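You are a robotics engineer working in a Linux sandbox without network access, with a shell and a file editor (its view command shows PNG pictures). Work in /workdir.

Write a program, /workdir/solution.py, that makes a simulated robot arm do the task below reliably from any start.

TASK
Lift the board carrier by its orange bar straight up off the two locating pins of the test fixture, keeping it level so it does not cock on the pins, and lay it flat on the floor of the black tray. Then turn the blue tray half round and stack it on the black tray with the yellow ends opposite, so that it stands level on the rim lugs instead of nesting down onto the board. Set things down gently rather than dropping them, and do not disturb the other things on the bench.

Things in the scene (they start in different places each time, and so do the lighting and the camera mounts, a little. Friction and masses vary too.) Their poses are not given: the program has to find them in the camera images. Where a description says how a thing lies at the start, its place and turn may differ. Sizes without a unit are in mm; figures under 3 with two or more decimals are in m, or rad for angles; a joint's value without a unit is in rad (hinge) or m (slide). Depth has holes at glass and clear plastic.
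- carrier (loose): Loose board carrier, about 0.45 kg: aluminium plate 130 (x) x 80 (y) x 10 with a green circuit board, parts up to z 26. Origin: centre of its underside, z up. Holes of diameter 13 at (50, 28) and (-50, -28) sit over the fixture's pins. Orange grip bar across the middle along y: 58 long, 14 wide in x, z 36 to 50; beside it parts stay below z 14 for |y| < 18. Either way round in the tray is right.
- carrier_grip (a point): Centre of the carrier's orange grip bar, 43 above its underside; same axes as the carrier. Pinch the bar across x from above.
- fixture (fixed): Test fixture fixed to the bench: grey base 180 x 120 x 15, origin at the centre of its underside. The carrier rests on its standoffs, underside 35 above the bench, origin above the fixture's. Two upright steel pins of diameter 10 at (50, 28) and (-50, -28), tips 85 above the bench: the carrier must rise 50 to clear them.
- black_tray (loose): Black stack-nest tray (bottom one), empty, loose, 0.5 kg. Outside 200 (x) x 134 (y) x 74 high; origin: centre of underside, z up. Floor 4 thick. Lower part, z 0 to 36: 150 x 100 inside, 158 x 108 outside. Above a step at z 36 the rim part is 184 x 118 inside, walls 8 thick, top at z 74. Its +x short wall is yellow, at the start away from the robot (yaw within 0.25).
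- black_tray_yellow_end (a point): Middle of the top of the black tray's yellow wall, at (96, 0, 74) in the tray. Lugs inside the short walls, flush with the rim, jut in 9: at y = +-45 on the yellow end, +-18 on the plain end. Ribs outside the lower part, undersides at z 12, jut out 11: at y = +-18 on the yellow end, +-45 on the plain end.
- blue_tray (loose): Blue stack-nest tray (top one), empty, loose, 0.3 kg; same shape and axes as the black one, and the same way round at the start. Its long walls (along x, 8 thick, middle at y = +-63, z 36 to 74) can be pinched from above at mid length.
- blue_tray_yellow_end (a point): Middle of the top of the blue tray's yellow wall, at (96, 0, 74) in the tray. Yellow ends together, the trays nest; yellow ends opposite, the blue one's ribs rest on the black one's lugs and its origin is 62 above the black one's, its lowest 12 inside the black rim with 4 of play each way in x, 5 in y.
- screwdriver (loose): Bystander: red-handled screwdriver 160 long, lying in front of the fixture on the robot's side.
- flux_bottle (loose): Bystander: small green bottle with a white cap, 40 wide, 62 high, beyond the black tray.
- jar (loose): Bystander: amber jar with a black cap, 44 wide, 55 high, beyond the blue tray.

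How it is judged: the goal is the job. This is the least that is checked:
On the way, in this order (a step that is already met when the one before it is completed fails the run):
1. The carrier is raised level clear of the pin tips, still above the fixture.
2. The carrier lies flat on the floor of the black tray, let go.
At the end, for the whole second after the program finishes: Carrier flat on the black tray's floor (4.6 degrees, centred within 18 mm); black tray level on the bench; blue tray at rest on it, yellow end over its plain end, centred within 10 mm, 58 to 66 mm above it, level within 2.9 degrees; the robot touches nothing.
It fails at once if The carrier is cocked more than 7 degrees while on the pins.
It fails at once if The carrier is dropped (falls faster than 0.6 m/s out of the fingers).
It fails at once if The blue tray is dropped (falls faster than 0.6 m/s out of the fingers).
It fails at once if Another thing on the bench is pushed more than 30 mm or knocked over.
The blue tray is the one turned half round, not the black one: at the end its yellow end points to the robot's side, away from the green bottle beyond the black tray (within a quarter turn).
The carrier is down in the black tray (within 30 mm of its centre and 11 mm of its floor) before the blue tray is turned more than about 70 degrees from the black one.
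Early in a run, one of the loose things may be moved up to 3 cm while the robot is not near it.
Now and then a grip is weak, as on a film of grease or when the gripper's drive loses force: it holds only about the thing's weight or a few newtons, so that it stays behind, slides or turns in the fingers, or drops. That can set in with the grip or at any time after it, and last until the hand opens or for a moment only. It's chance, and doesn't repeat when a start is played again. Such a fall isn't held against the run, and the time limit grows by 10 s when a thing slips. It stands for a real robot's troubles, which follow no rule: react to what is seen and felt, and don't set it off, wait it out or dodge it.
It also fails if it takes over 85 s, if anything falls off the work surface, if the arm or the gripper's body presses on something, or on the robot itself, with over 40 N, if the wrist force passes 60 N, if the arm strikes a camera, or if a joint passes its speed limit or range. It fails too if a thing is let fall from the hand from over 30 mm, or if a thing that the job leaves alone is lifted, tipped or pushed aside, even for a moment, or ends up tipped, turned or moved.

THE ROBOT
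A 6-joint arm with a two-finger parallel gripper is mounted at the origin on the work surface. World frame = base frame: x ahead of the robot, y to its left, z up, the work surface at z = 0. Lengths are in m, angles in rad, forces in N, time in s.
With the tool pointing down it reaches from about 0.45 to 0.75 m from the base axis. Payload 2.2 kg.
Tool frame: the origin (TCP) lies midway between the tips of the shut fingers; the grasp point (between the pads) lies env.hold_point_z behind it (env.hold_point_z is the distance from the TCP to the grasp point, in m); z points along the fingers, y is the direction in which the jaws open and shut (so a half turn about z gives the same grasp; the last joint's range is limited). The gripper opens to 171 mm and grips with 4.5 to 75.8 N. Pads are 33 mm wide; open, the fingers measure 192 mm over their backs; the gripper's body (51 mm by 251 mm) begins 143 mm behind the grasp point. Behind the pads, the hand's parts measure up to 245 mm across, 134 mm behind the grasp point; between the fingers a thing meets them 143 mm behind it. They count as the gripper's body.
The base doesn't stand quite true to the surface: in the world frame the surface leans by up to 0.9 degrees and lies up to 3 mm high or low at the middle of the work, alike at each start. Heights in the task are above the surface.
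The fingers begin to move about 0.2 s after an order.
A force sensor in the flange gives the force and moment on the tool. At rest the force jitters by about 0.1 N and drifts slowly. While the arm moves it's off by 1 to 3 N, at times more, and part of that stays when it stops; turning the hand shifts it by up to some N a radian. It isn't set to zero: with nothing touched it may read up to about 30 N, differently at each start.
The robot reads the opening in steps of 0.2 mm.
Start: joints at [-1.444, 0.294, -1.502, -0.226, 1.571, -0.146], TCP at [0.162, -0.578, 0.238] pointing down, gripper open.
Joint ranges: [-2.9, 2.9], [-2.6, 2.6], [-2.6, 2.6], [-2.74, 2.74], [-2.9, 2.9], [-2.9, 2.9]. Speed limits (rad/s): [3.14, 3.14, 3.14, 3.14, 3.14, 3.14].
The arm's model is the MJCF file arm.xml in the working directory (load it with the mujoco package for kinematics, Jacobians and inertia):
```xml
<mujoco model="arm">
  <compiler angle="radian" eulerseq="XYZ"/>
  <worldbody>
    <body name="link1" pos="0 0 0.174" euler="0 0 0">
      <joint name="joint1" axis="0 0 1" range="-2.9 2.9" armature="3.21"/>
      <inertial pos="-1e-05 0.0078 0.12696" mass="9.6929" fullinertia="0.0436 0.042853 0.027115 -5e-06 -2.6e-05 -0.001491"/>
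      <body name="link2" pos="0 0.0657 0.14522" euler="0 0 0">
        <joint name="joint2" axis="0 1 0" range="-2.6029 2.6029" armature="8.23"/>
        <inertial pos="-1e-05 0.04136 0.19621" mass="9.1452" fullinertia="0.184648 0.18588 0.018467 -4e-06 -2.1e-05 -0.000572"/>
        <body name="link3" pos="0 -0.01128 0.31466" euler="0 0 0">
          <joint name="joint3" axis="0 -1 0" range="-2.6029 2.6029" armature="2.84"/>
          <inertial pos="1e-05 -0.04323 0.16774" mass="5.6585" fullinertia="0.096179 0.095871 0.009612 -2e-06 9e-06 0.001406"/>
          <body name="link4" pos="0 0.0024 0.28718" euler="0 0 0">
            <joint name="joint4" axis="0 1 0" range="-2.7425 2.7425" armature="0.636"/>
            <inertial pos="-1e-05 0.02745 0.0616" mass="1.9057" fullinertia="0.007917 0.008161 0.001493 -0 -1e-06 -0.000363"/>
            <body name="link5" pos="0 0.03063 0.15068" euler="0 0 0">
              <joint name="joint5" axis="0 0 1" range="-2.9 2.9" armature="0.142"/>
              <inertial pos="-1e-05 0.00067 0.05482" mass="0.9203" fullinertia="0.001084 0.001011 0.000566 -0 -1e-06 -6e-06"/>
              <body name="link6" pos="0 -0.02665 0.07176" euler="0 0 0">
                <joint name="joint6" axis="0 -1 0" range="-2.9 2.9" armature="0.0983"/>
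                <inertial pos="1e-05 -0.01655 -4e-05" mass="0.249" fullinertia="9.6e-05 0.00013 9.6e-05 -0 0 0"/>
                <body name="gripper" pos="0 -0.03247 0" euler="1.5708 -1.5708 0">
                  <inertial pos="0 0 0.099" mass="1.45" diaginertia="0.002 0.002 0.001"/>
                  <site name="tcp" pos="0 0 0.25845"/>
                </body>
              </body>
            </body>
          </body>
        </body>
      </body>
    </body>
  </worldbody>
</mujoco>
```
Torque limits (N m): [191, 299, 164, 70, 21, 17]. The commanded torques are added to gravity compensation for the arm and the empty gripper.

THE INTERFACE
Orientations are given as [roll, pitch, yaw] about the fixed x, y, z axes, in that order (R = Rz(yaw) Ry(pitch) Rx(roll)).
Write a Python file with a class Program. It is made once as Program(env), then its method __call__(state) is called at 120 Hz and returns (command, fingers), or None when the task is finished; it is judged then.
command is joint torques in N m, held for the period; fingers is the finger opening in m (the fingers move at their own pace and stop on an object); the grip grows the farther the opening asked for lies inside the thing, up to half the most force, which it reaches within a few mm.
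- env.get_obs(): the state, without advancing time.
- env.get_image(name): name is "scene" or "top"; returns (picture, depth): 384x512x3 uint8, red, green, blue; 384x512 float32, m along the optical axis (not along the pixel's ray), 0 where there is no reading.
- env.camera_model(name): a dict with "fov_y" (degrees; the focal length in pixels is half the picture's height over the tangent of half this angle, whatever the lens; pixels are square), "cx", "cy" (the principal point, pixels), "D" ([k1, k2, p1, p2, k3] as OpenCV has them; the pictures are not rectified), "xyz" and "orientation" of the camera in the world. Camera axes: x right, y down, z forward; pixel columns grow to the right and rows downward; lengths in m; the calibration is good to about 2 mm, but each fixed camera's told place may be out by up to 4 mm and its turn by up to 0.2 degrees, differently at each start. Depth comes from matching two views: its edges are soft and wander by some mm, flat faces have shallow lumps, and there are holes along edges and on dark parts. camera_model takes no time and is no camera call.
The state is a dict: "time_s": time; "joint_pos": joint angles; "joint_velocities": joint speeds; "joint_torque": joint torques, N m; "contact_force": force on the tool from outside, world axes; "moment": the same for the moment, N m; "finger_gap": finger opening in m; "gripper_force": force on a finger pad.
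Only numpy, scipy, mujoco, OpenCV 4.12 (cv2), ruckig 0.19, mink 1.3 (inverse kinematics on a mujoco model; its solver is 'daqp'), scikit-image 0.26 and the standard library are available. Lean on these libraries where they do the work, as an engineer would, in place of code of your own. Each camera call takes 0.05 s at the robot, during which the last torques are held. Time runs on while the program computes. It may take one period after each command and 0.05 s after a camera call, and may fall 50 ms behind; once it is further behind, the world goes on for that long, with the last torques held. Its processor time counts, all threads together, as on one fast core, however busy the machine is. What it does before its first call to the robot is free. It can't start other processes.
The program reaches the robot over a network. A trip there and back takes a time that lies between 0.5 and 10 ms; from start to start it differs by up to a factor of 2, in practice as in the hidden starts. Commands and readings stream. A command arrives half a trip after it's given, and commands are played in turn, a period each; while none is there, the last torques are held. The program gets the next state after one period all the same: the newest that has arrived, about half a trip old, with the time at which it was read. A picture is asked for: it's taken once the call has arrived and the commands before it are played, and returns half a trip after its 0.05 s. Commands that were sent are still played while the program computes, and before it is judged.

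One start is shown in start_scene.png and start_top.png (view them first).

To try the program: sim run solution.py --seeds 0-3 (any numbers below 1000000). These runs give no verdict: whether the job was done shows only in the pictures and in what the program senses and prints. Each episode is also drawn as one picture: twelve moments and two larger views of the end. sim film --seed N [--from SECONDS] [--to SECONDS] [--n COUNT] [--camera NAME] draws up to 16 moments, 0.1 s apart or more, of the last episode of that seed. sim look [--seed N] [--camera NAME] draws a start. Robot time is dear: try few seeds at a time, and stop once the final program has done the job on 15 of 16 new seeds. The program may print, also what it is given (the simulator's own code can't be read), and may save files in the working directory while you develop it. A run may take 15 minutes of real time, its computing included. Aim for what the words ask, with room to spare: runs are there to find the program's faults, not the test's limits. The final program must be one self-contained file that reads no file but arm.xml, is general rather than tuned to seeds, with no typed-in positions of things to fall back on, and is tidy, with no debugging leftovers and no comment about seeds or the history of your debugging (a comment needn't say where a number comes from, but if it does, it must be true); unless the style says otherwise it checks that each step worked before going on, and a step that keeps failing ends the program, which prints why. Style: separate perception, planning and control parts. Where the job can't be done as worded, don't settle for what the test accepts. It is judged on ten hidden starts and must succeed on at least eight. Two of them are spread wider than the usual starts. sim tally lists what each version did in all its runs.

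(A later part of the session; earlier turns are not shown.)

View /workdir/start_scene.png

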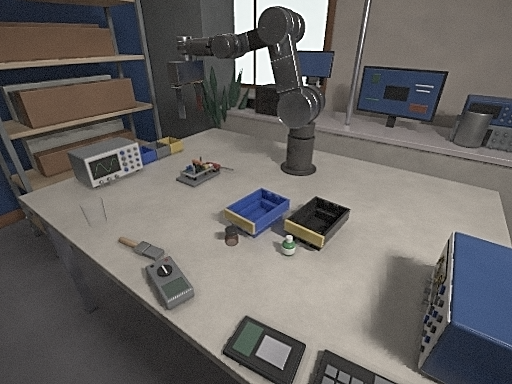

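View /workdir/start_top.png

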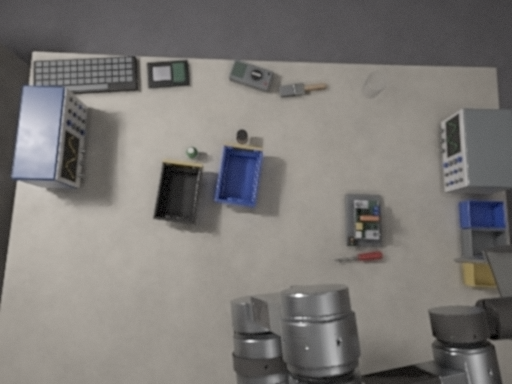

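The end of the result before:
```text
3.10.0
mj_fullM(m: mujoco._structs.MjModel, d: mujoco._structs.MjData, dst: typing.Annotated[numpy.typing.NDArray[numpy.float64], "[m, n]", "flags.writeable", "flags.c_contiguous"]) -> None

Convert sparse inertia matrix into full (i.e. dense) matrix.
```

```bash
cd /workdir; sed -i "s/mujoco.mj_fullM(s.m,M,s.d.qM) if hasattr(s.d,'qM') else None/mujoco.mj_fullM(s.m,s.d,M)/" dev/ident.py; python - <<'EOF'
import sys; sys.path.insert(0,'dev')
from ident import *
s=Program(None)
q0=np.array([-1.444, 0.294, -1.502, -0.226, 1.571, -0.146])
p,R,_=s.fk(q0); print(p,Ro.from_matrix(R).as_euler('xyz'))
q1=s.ik(np.array([.55,-.15,.22]),Ro.from_matrix(R).as_euler('xyz')[2]+1.2,q0+[1.2,0,0,0,0,0]); print(q1)
for y in (0,np.pi/2,-np.pi/2,np.pi):print(y,s.ik(np.array([.58,.27,.2]),y,q1))
for r in (.3,.35,.4,.45,.6,.7,.75,.78):
  for z in (.03,.2):
    q=s.ik(np.array([r,0,z]),0,q1);print(r,z,q.round(2),s.fk(q)[0].round(3))
for j in range(6):
    q=q1.copy();q[j]+=.25*[1,-1,1,1,1,1][j];print(s.fk(q)[0])
s.d.qpos[:]=q1;mujoco.mj_forward(s.m,s.d);M=np.zeros((6,6));mujoco.mj_fullM(s.m,s.d,M);print(M.round(2))
EOF
```

```text
[ 0.16190364 -0.57797014  0.23885724] [-3.14150332e+00 -8.17485050e-04 -1.29800363e+00]
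[-0.42025719  0.21727435 -1.66829888 -0.31477806  1.57079284 -0.32225723]
0 [ 0.29856323  0.45042095 -1.42059157 -0.30021512  1.57079282  0.29855955]
1.5707963267948966 [ 0.298563    0.45042103 -1.42059518 -0.30022339  1.57079525 -1.272237  ]
-1.5707963267948966 [ 0.2985628   0.45042077 -1.42058988 -0.30021081  1.57079741  1.86935545]
3.141592653589793 [ 0.29856257  0.45042084 -1.42059349 -0.30021909  1.57079984  3.44015155]
0.3 0.03 [-0.3   0.09 -2.93 -1.45  1.57 -0.3 ] [0.3  0.   0.03]
0.3 0.2 [-0.3  -0.78 -2.44 -0.09  1.57 -0.3 ] [ 0.3 -0.   0.2]
0.35 0.03 [-0.25  0.18 -2.75 -1.36  1.57 -0.25] [0.35 0.   0.03]
0.35 0.2 [-0.25 -0.54 -2.36 -0.25  1.57 -0.25] [ 0.35 -0.    0.2 ]
0.4 0.03 [-0.22  0.27 -2.58 -1.28  1.57 -0.22] [ 0.4  -0.    0.03]
0.4 0.2 [-0.22 -0.33 -2.25 -0.35  1.57 -0.22] [0.4 0.  0.2]
0.45 0.03 [-0.2   0.36 -2.4  -1.19  1.57 -0.2 ] [ 0.45 -0.    0.03]
0.45 0.2 [-0.2  -0.14 -2.12 -0.4   1.57 -0.2 ] [0.45 0.   0.2 ]
0.6 0.03 [-0.15  0.65 -1.81 -0.89  1.57 -0.15] [ 0.6  -0.    0.03]
0.6 0.2 [-0.15  0.33 -1.6  -0.35  1.57 -0.15] [0.6 0.  0.2]
0.7 0.03 [-0.13  0.88 -1.34 -0.64  1.57 -0.13] [0.7  0.   0.03]
0.7 0.2 [-0.13  0.65 -1.11 -0.18  1.57 -0.13] [ 0.7 -0.   0.2]
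0.75 0.03 [-0.12  1.03 -1.03 -0.49  1.57 -0.12] [0.75 0.   0.03]
0.75 0.2 [-0.12  0.85 -0.76 -0.04  1.57 -0.12] [0.75 0.   0.2 ]
0.78 0.03 [-0.11  1.13 -0.81 -0.37  1.57 -0.11] [0.78 0.   0.03]
0.78 0.2 [-0.11  1.01 -0.44  0.11  1.57 -0.11] [ 0.78 -0.    0.2 ]
[ 0.57001243 -0.00926469  0.22      ]
[ 0.55642241 -0.15287005  0.36245718]
[ 0.62775067 -0.1847453   0.35522758]
[ 0.47195526 -0.11512329  0.17483992]
[ 0.5820554  -0.07826859  0.22987243]
[ 0.55000023 -0.15000005  0.22      ]
[[ 4.93 -0.27 -0.06  0.02  0.13 -0.  ]
 [-0.27 10.81 -1.13  0.36  0.   -0.  ]
 [-0.06 -1.13  4.06 -0.39 -0.    0.  ]
 [ 0.02  0.36 -0.39  0.81  0.   -0.  ]
 [ 0.13  0.   -0.    0.    0.18  0.  ]
 [-0.   -0.    0.   -0.    0.    0.1 ]]
```

```bash
cd /workdir; sim run dev/ident.py --seeds 2; python -c "import matplotlib; print(matplotlib.__version__)"
```

```text
seed 2: ran (32.32 s)
  peaks (forces smoothed over 0.04 s; joint_speed as a share of its limit): {'wrist_N': 3.11, 'joint_speed': 0.75}
  printed:
    [ 0.16069842 -0.57120797  0.227115  ] [-3.13803087  0.02441006 -1.29810968]
    [-0.42025719  0.21727435 -1.66829888 -0.31477806  1.57079284 -0.32215118]
    [ 0.298563    0.45042103 -1.42059518 -0.30022339  1.57079525 -1.272237  ]
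seed 2 drawn, picture: /workdir/pics/film_3_2.png
1 run
Traceback (most recent call last):
  File "<string>", line 1, in <module>
    import matplotlib; print(matplotlib.__version__)
    ^^^^^^^^^^^^^^^^^
ModuleNotFoundError: No module named 'matplotlib'
```

```bash
cd /workdir; cat > dev/plot.py <<'EOF'
import numpy as np,cv2
COL=[(200,0,0),(0,140,0),(0,0,220),(0,150,200),(180,0,180),(90,90,90),(200,200,0)]
def plot(panels,fn,W=1400,H=190,cols=1):
    ims=[]
    for title,x,ys in panels:
        im=np.full((H,W//cols,3),255,np.uint8); w=W//cols
        ys=np.asarray(ys); ys=ys[:,None] if ys.ndim==1 else ys
        lo,hi=ys.min(),ys.max(); hi+=1e-9; x0,x1=x.min(),x.max()
        Y=lambda y:H-15-(y-lo)/(hi-lo)*(H-30); X=lambda t:70+(t-x0)/(x1-x0)*(w-80)
        for y in np.linspace(lo,hi,5):
            cv2.line(im,(70,int(Y(y))),(w,int(Y(y))),(225,225,225)); cv2.putText(im,f'{y:.4g}',(0,int(Y(y))+4),0,.38,(0,0,0))
        for t in np.linspace(x0,x1,11)[:-1]:
            cv2.line(im,(int(X(t)),10),(int(X(t)),H-15),(225,225,225)); cv2.putText(im,f'{t:.3g}',(int(X(t)),H-2),0,.38,(0,0,0))
        for k in range(ys.shape[1]):
            cv2.polylines(im,[(np.c_[X(x),Y(ys[:,k])]*16).astype(np.int32)],False,COL[k%7],1,cv2.LINE_AA,4)
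        cv2.putText(im,title,(80,12),0,.45,(0,0,0)); ims.append(im)
    while len(ims)%cols: ims.append(ims[0]*0+255)
    cv2.imwrite(fn,np.vstack([np.hstack(ims[i:i+cols]) for i in range(0,len(ims),cols)]))
EOF
cat > dev/a1.py <<'EOF'
import pickle,numpy as np,cv2
from plot import plot
L,imgs=pickle.load(open('data/ident.pkl','rb'))
t=L[:,0];tag=L[:,1];qr,vr,q,v,tau,jt=[L[:,2+6*i:8+6*i] for i in range(6)];F=L[:,38:41];Mo=L[:,41:44]
plot([('err',t,qr-q),('tau',t,tau),('v',t,v),('F',t,F-F[0]),('M',t,Mo-Mo[0]),('gap',t,L[:,[44,46]]),('gf',t,L[:,45])],'pics/a.png')
P=[]
for j in range(6):
    k=(tag==10+j)|(tag==20+j)
    P+=[(f'j{j} v, dq',t[k],np.c_[v[k,j],np.gradient(q[k,j],t[k]),vr[k,j]]),('tau,jt',t[k],np.c_[tau[k,j],jt[k,j]-jt[k,j][0]])]
plot(P,'pics/b.png',cols=2,W=1800)
a=np.vstack([np.hstack([im[c][1][0][...,::-1] for c in('top','scene')]) for st,im in imgs[1:2]+imgs[3:]])
cv2.imwrite('pics/c.png',cv2.resize(a,None,fx=1.6,fy=1.6,interpolation=cv2.INTER_CUBIC))
print(np.unique(np.diff(t).round(4),return_counts=True))
EOF
python dev/a1.py
```

View /workdir/pics/a.png

View /workdir/pics/b.png

View /workdir/pics/c.png

```text
(array([0.0083, 0.0084, 0.1083, 0.1084, 0.1166, 0.1167]), array([2437, 1218,    1,    1,    1,    1]))
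```

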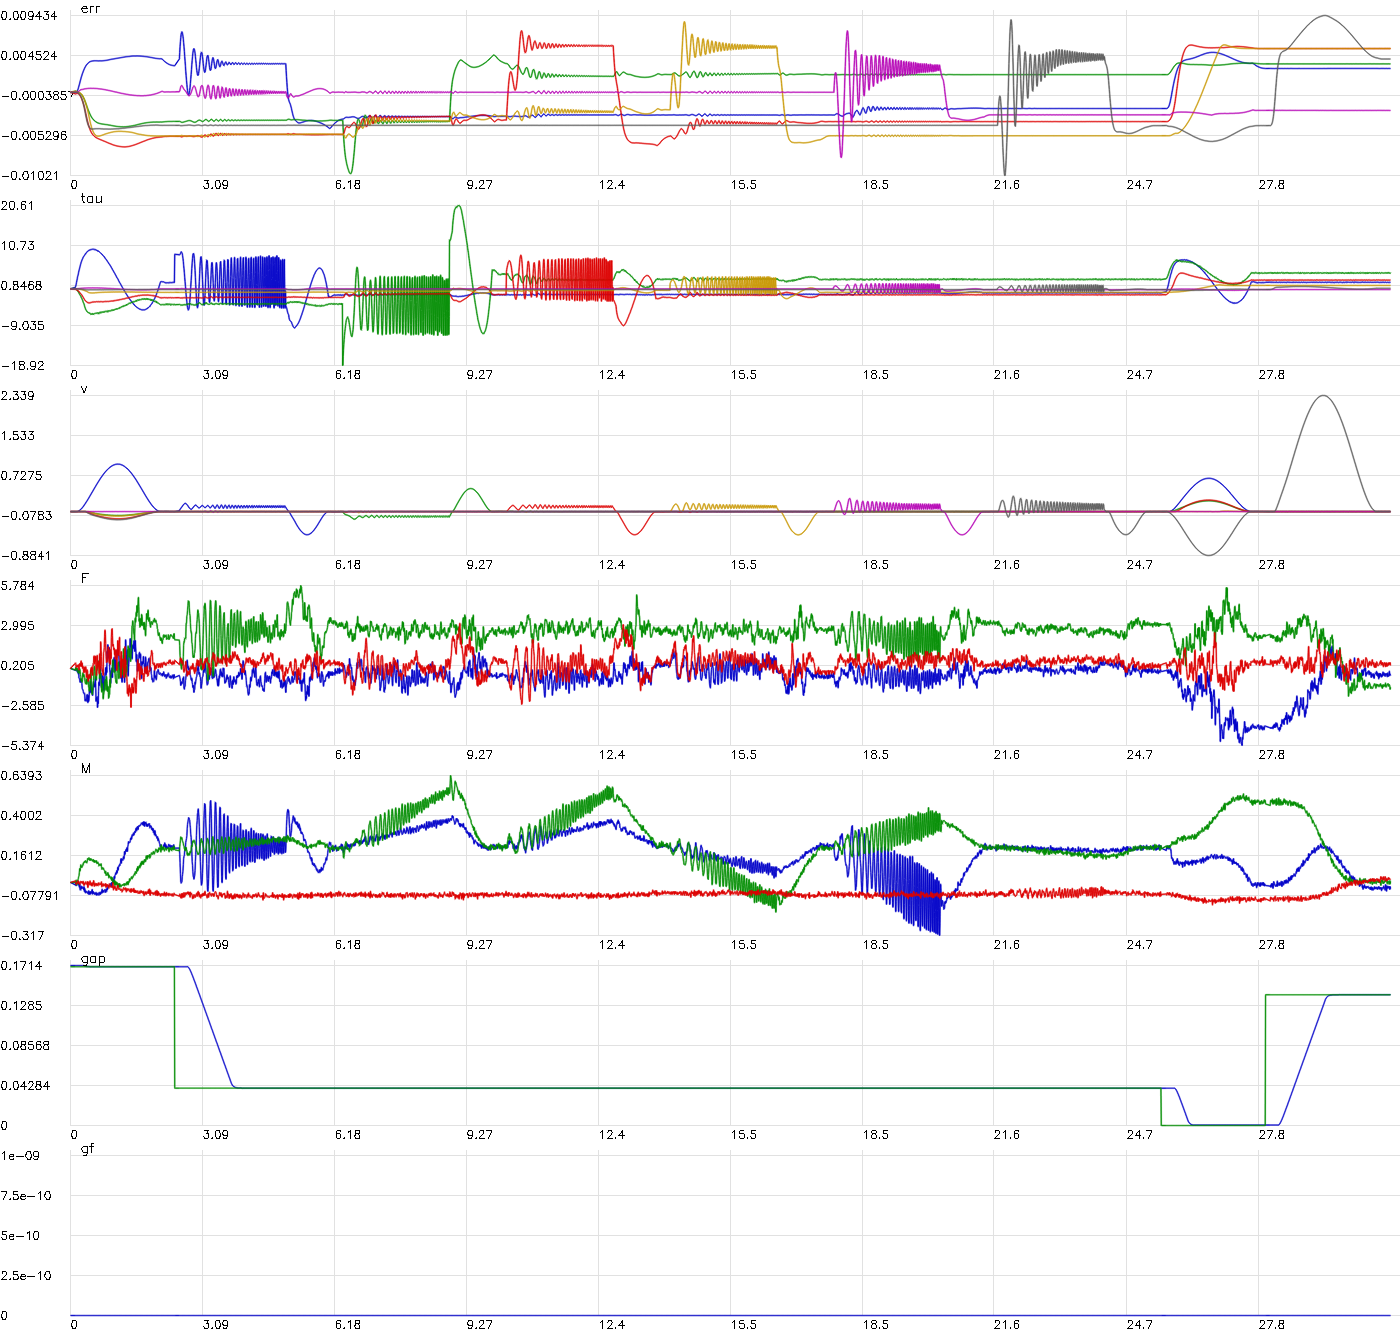

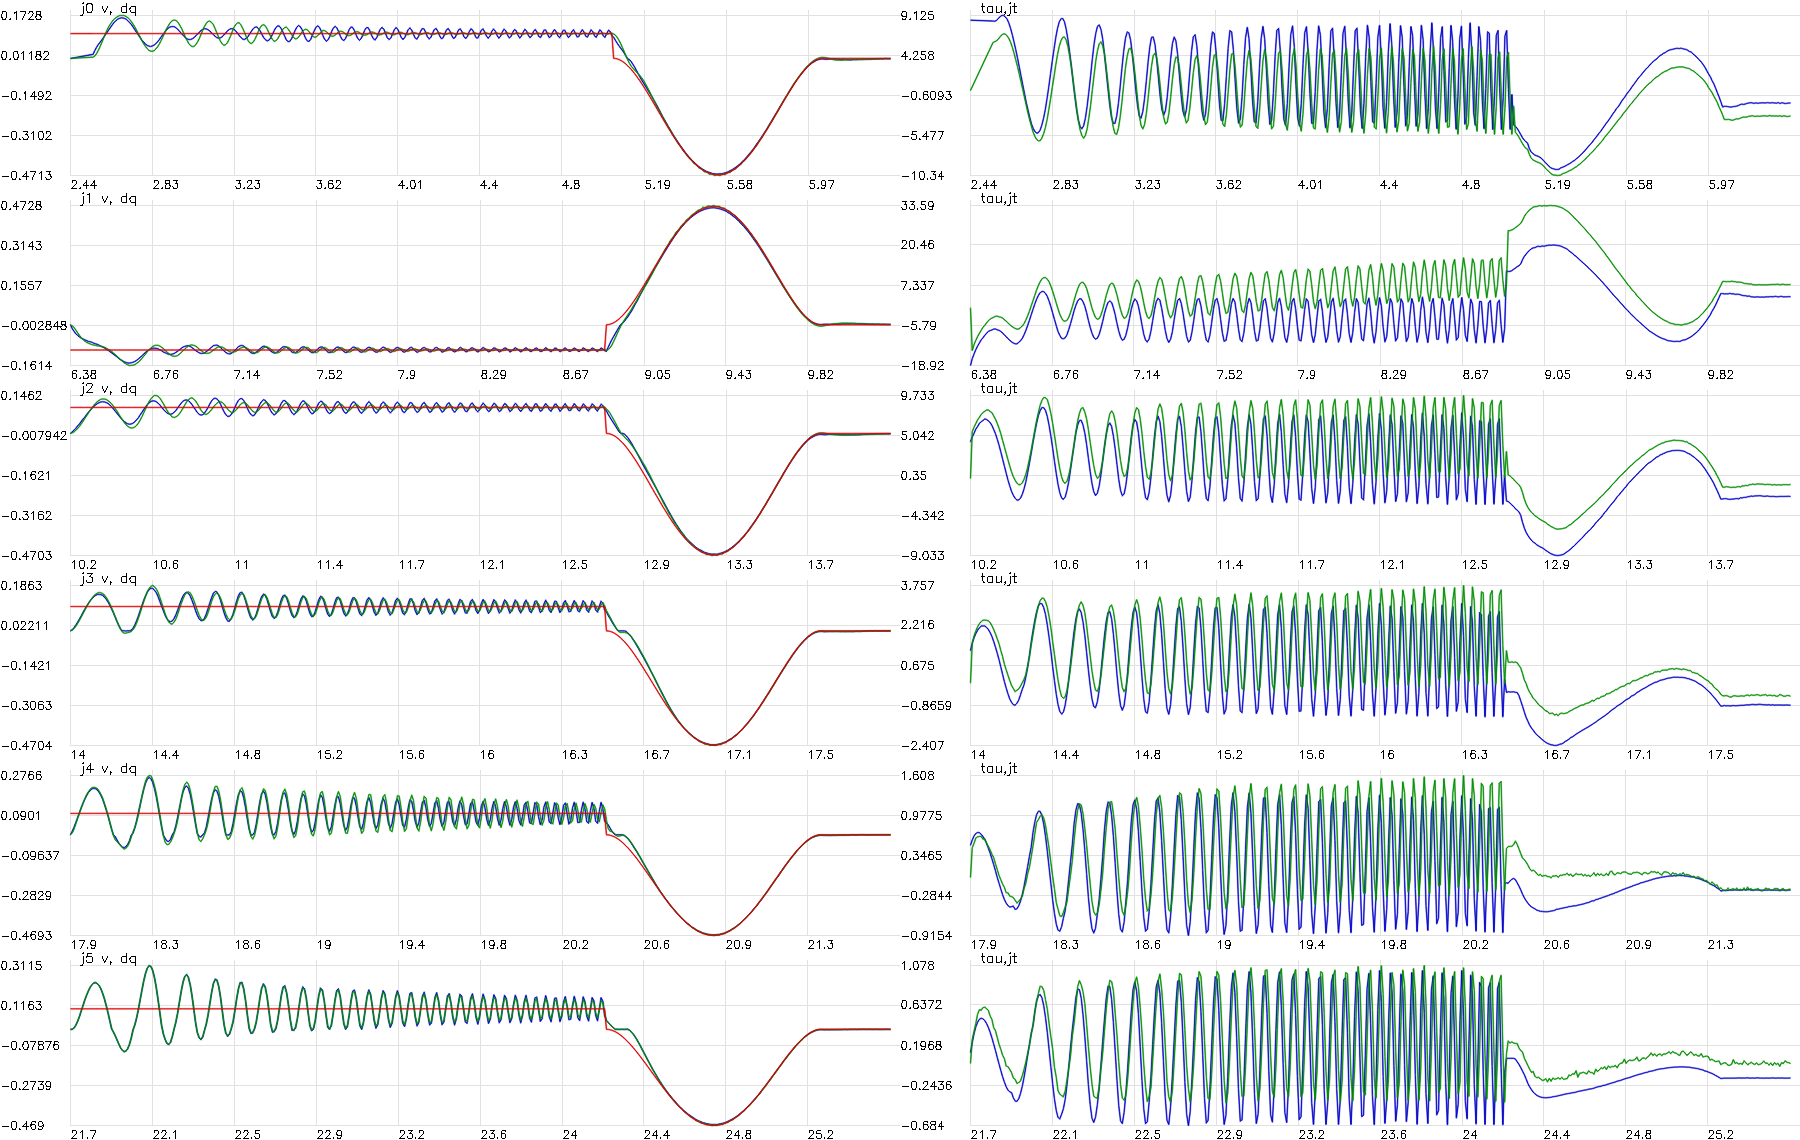

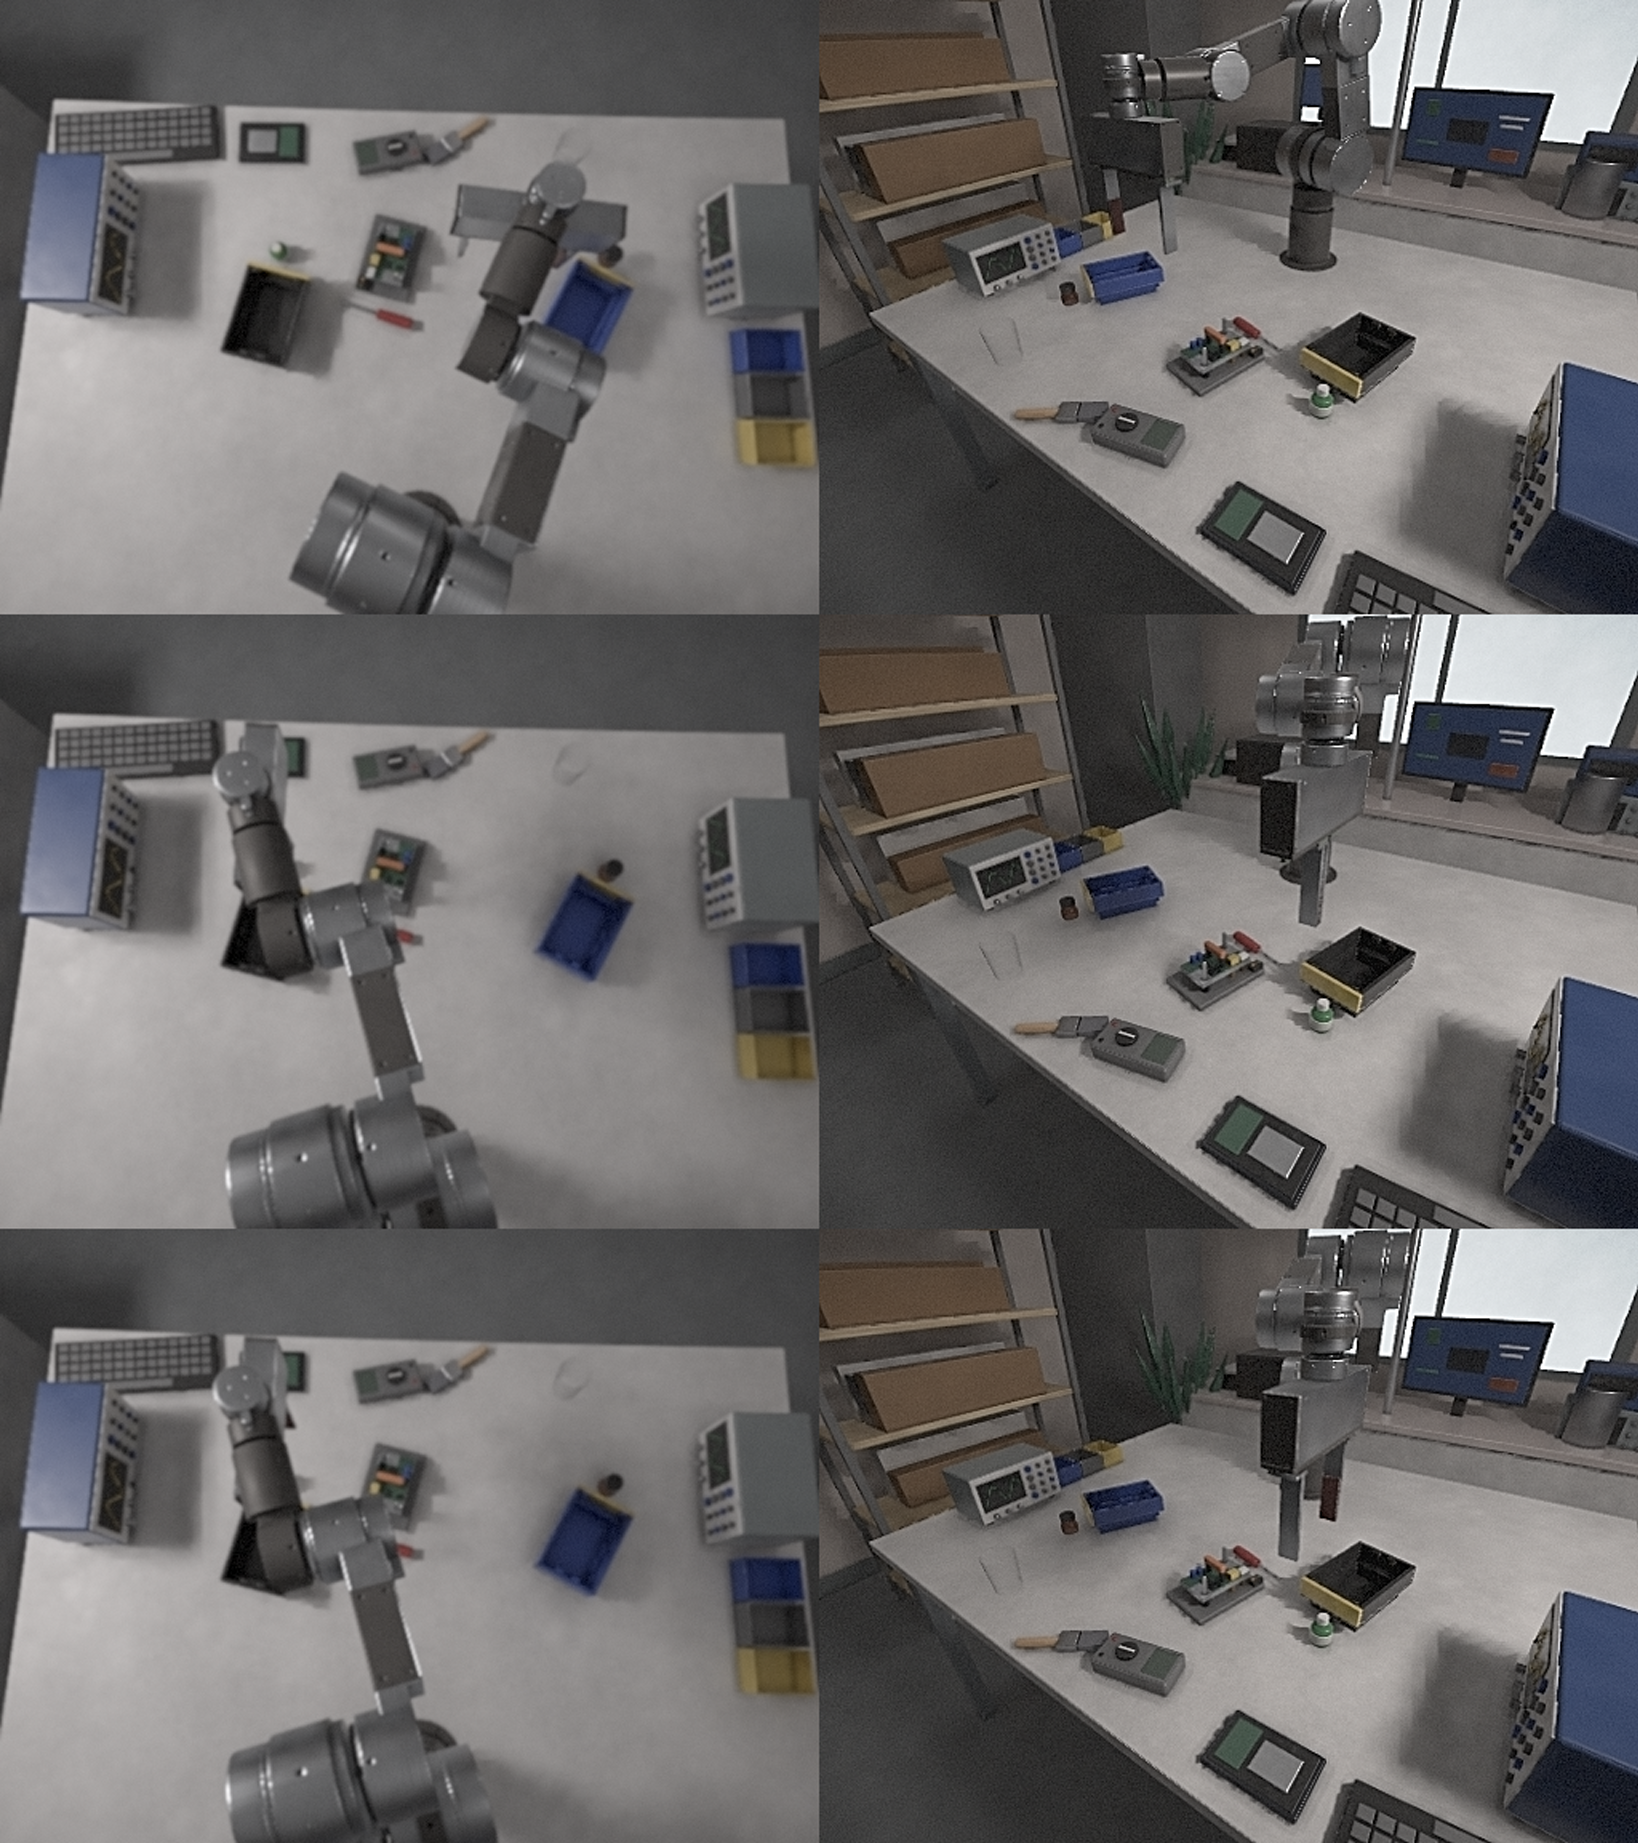

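```bash
cd /workdir; cat > dev/probe.py <<'EOF'
import numpy as np, pickle
class Program:
    def __init__(s, env): s.env=env
    def __call__(s, st):
        d={}
        for c in ('top','scene'):
            d[c+'_m']=s.env.camera_model(c)
            d[c]=[s.env.get_image(c) for _ in range(2)]
        k=int(abs(d['top_m']['xyz'][0])*1e6)
        pickle.dump(d,open(f'/workdir/data/s{k}.pkl','wb')); print(k)
EOF
sim run dev/probe.py --seeds 2-15 | grep -v -e peaks -e drawn -e printed | paste - - ; python - <<'EOF'
import glob,pickle,cv2,numpy as np
fs=sorted(glob.glob('data/[ps]*.pkl'))
ims=[]
for f in fs:
    im=pickle.load(open(f,'rb'))['top'][0][0][50:330,40:480,::-1].copy(); cv2.putText(im,f[5:],(5,270),0,.5,(0,0,255)); ims.append(im)
cv2.imwrite('pics/a.png',np.vstack([np.hstack(ims[i:i+4]) for i in range(0,16,4)]))
EOF
```

View /workdir/pics/a.png

```bash
cd /workdir; cat > dev/a2.py <<'EOF'
import pickle,numpy as np,cv2,mujoco
from scipy.optimize import least_squares
L,imgs=pickle.load(open('data/ident.pkl','rb'))
t=L[:,0];tag=L[:,1];qr,vr,q,v,tau,jt=[L[:,2+6*i:8+6*i] for i in range(6)]
arm=[3.21,8.23,2.84,.636,.142,.0983]
for j in range(6):
    k=np.where(tag==10+j)[0][2:]
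    tt=np.arange(len(k))/120+2/120; ph=2*np.pi*(2*tt+4.5*tt*tt); f=2+9*tt
    print('joint',j)
    for c in range(30,len(k)-20,32):
        s=slice(c-20,c+20)
        A=np.c_[np.cos(ph[s]),np.sin(ph[s]),np.ones(40),tt[s]]*np.hanning(40)[:,None]
        g=lambda y:(lambda x:x[0]-1j*x[1])(np.linalg.lstsq(A,y[k][s]*np.hanning(40),rcond=None)[0])
        w=2*np.pi*f[c]; T=g(tau[:,j]); V=g(v[:,j])/T*1j*w*arm[j]; Q=-g(q[:,j])/T*w*w*arm[j]; J=g(jt[:,j])/T
        print(f'  f {f[c]:.1f} V {abs(V):.2f} {np.degrees(np.angle(V)):.0f} ({-np.angle(V)/w*1e3:.1f}ms)  Q {abs(Q):.2f} {np.degrees(np.angle(Q)):.0f}  JT {abs(J):.2f} {-np.angle(J)/w*1e3:.1f}ms')
m=mujoco.MjModel.from_xml_path('arm.xml');d=mujoco.MjData(m)
from scipy.signal import savgol_filter as sg
a=sg(v,15,2,deriv=1,delta=1/120,axis=0);res=[];G=[]
for i in range(len(t)):
    d.qpos[:]=q[i];d.qvel[:]=0;d.qacc[:]=0;mujoco.mj_inverse(m,d);g=d.qfrc_inverse.copy();G.append(g)
    d.qvel[:]=v[i];d.qacc[:]=a[i];mujoco.mj_inverse(m,d);res.append(tau[i-1]-(d.qfrc_inverse-g))
res=np.array(res);G=np.array(G)
for j in range(6):
    k=(abs(v[:,j])>.03)&((tag<10)|(tag>=20))
    A=np.c_[np.sign(v[k,j]),v[k,j],np.ones(k.sum())]
    x=np.linalg.lstsq(A,res[k,j],rcond=None)[0];print(j,x.round(3),np.std(A@x-res[k,j]).round(3))
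print(np.std(q[-20:],0),np.std(v[-20:],0))
EOF
python dev/a2.py
```

```text
seed 2: ran (1.51 s)	    266526
seed 3: ran (1.51 s)	    279801
seed 4: ran (1.52 s)	    257509
seed 5: ran (1.51 s)	    265656
seed 6: ran (1.51 s)	    293716
seed 7: ran (1.51 s)	    253968
seed 8: ran (1.51 s)	    287725
seed 9: ran (1.51 s)	    264918
seed 10: ran (1.52 s)	    292531
seed 11: ran (1.51 s)	    263928
seed 12: ran (1.51 s)	    276360
seed 13: ran (1.52 s)	    290146
seed 14: ran (1.51 s)	    287198
seed 15: ran (1.51 s)	    262140
14 run
```

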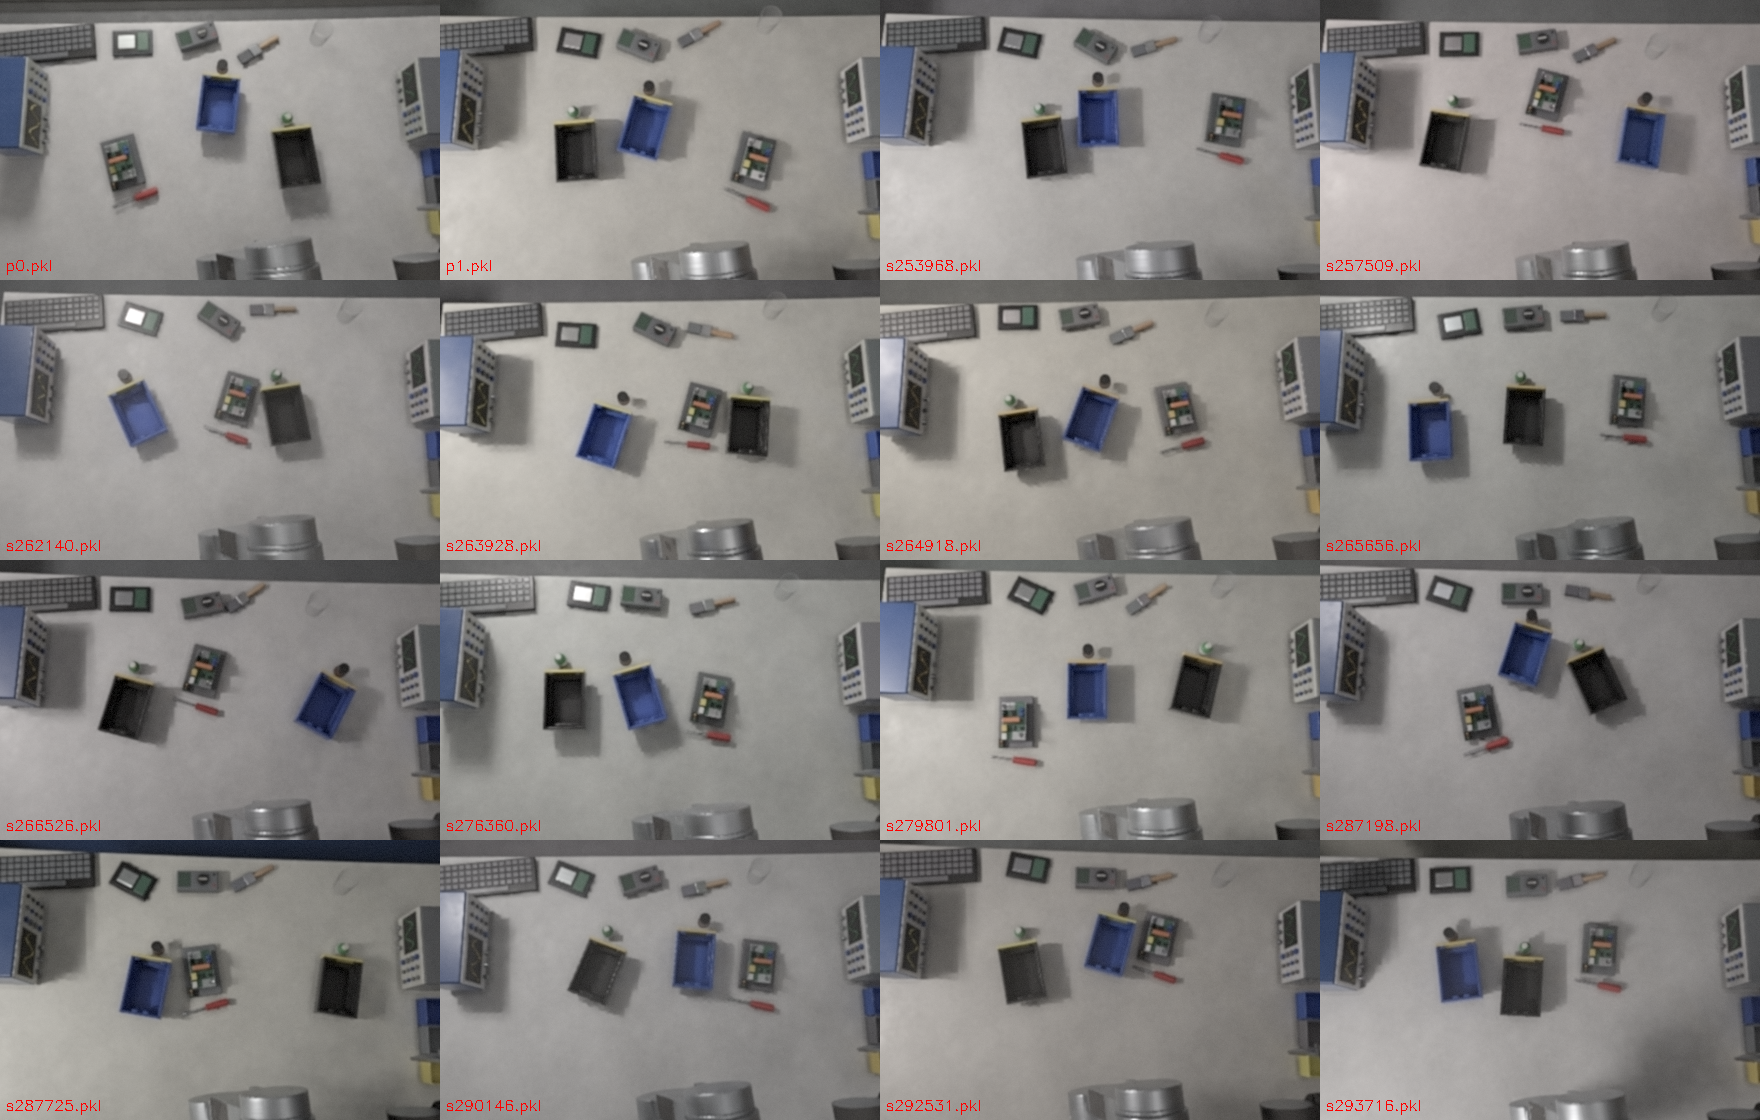

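```text
joint 0
  f 4.4 V 0.65 7 (-4.7ms)  Q 0.99 -12  JT 0.88 8.9ms
  f 6.8 V 0.46 15 (-6.1ms)  Q 1.25 -30  JT 0.93 8.8ms
  f 9.2 V 1.02 37 (-11.1ms)  Q 1.57 -79  JT 0.91 10.7ms
  f 11.6 V 1.32 1 (-0.3ms)  Q 0.70 -131  JT 0.80 9.5ms
  f 14.0 V 1.19 -11 (2.2ms)  Q 0.34 -129  JT 0.81 8.8ms
  f 16.4 V 1.14 -17 (2.9ms)  Q 0.24 -118  JT 0.82 8.6ms
  f 18.8 V 1.12 -22 (3.3ms)  Q 0.22 -112  JT 0.82 8.5ms
  f 21.2 V 1.11 -28 (3.6ms)  Q 0.21 -113  JT 0.82 8.4ms
joint 1
  f 4.4 V 0.94 10 (-6.6ms)  Q 1.20 -6  JT 0.90 9.3ms
  f 6.8 V 0.85 14 (-5.6ms)  Q 1.30 -40  JT 0.94 8.9ms
  f 9.2 V 1.09 -6 (1.7ms)  Q 0.72 -43  JT 0.91 8.5ms
  f 11.6 V 0.99 -11 (2.7ms)  Q 0.98 -61  JT 0.92 8.4ms
  f 14.0 V 1.03 -13 (2.5ms)  Q 0.88 -87  JT 0.92 8.4ms
  f 16.4 V 1.07 -19 (3.2ms)  Q 0.64 -105  JT 0.92 8.4ms
  f 18.8 V 1.07 -22 (3.3ms)  Q 0.48 -114  JT 0.91 8.4ms
  f 21.2 V 1.08 -28 (3.6ms)  Q 0.38 -118  JT 0.91 8.3ms
joint 2
  f 4.4 V 0.68 10 (-6.4ms)  Q 0.90 -4  JT 0.91 9.0ms
  f 6.8 V 0.77 23 (-9.6ms)  Q 1.08 -35  JT 0.94 9.1ms
  f 9.2 V 1.17 0 (-0.1ms)  Q 0.68 -47  JT 0.89 8.8ms
  f 11.6 V 1.06 -8 (2.0ms)  Q 0.75 -55  JT 0.90 8.5ms
  f 14.0 V 1.06 -13 (2.6ms)  Q 0.63 -71  JT 0.90 8.4ms
  f 16.4 V 1.09 -19 (3.2ms)  Q 0.49 -75  JT 0.90 8.4ms
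  f 18.8 V 1.08 -24 (3.5ms)  Q 0.46 -73  JT 0.90 8.4ms
  f 21.2 V 1.09 -28 (3.7ms)  Q 0.44 -75  JT 0.90 8.3ms
joint 3
  f 4.4 V 0.80 12 (-7.4ms)  Q 0.85 12  JT 0.87 9.5ms
  f 6.8 V 0.84 6 (-2.6ms)  Q 0.95 -13  JT 0.91 8.7ms
  f 9.2 V 1.04 -7 (2.0ms)  Q 1.01 -20  JT 0.88 8.4ms
  f 11.6 V 0.98 -11 (2.7ms)  Q 1.01 -30  JT 0.89 8.4ms
  f 14.0 V 0.99 -15 (3.0ms)  Q 0.98 -40  JT 0.89 8.4ms
  f 16.4 V 1.02 -20 (3.4ms)  Q 0.95 -47  JT 0.88 8.4ms
  f 18.8 V 1.02 -24 (3.6ms)  Q 0.94 -55  JT 0.89 8.4ms
  f 21.2 V 1.03 -28 (3.7ms)  Q 0.93 -64  JT 0.89 8.4ms
joint 4
  f 4.4 V 0.64 16 (-10.1ms)  Q 0.71 30  JT 0.81 10.1ms
  f 6.8 V 0.75 3 (-1.3ms)  Q 0.90 -5  JT 0.87 8.8ms
  f 9.2 V 0.84 -3 (0.9ms)  Q 0.99 -14  JT 0.87 8.4ms
  f 11.6 V 0.86 -13 (3.1ms)  Q 1.10 -26  JT 0.87 8.3ms
  f 14.0 V 0.85 -15 (3.0ms)  Q 1.20 -36  JT 0.88 8.2ms
  f 16.4 V 0.86 -17 (2.8ms)  Q 1.30 -49  JT 0.87 8.4ms
  f 18.8 V 0.89 -18 (2.6ms)  Q 1.35 -65  JT 0.87 8.4ms
  f 21.2 V 0.95 -20 (2.6ms)  Q 1.31 -83  JT 0.87 8.6ms
joint 5
  f 4.4 V 0.77 19 (-12.2ms)  Q 0.82 33  JT 0.83 9.7ms
  f 6.8 V 0.95 4 (-1.7ms)  Q 1.00 1  JT 0.88 8.7ms
  f 9.2 V 0.96 -4 (1.2ms)  Q 0.98 -6  JT 0.88 8.3ms
  f 11.6 V 0.98 -12 (2.9ms)  Q 1.00 -13  JT 0.87 8.3ms
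  f 14.0 V 1.01 -20 (3.9ms)  Q 1.03 -22  JT 0.87 8.1ms
  f 16.4 V 1.02 -24 (4.1ms)  Q 1.03 -27  JT 0.86 8.2ms
  f 18.8 V 1.03 -28 (4.1ms)  Q 1.03 -31  JT 0.87 8.3ms
  f 21.2 V 1.03 -31 (4.1ms)  Q 1.03 -36  JT 0.87 8.2ms
0 [ 1.566  1.372 -0.023] 0.153
1 [ 3.736  3.211 -0.041] 0.715
2 [ 2.122  1.732 -0.   ] 0.137
3 [ 0.731  0.438 -0.121] 0.032
4 [ 0.151  0.127 -0.051] 0.005
5 [ 0.158  0.113 -0.003] 0.008
[1.38124101e-06 1.15892419e-06 1.08921317e-06 1.18874969e-06
 8.61000590e-07 1.27791586e-06] [0.00033865 0.00030347 0.00034249 0.00031656 0.00030249 0.00035216]
```

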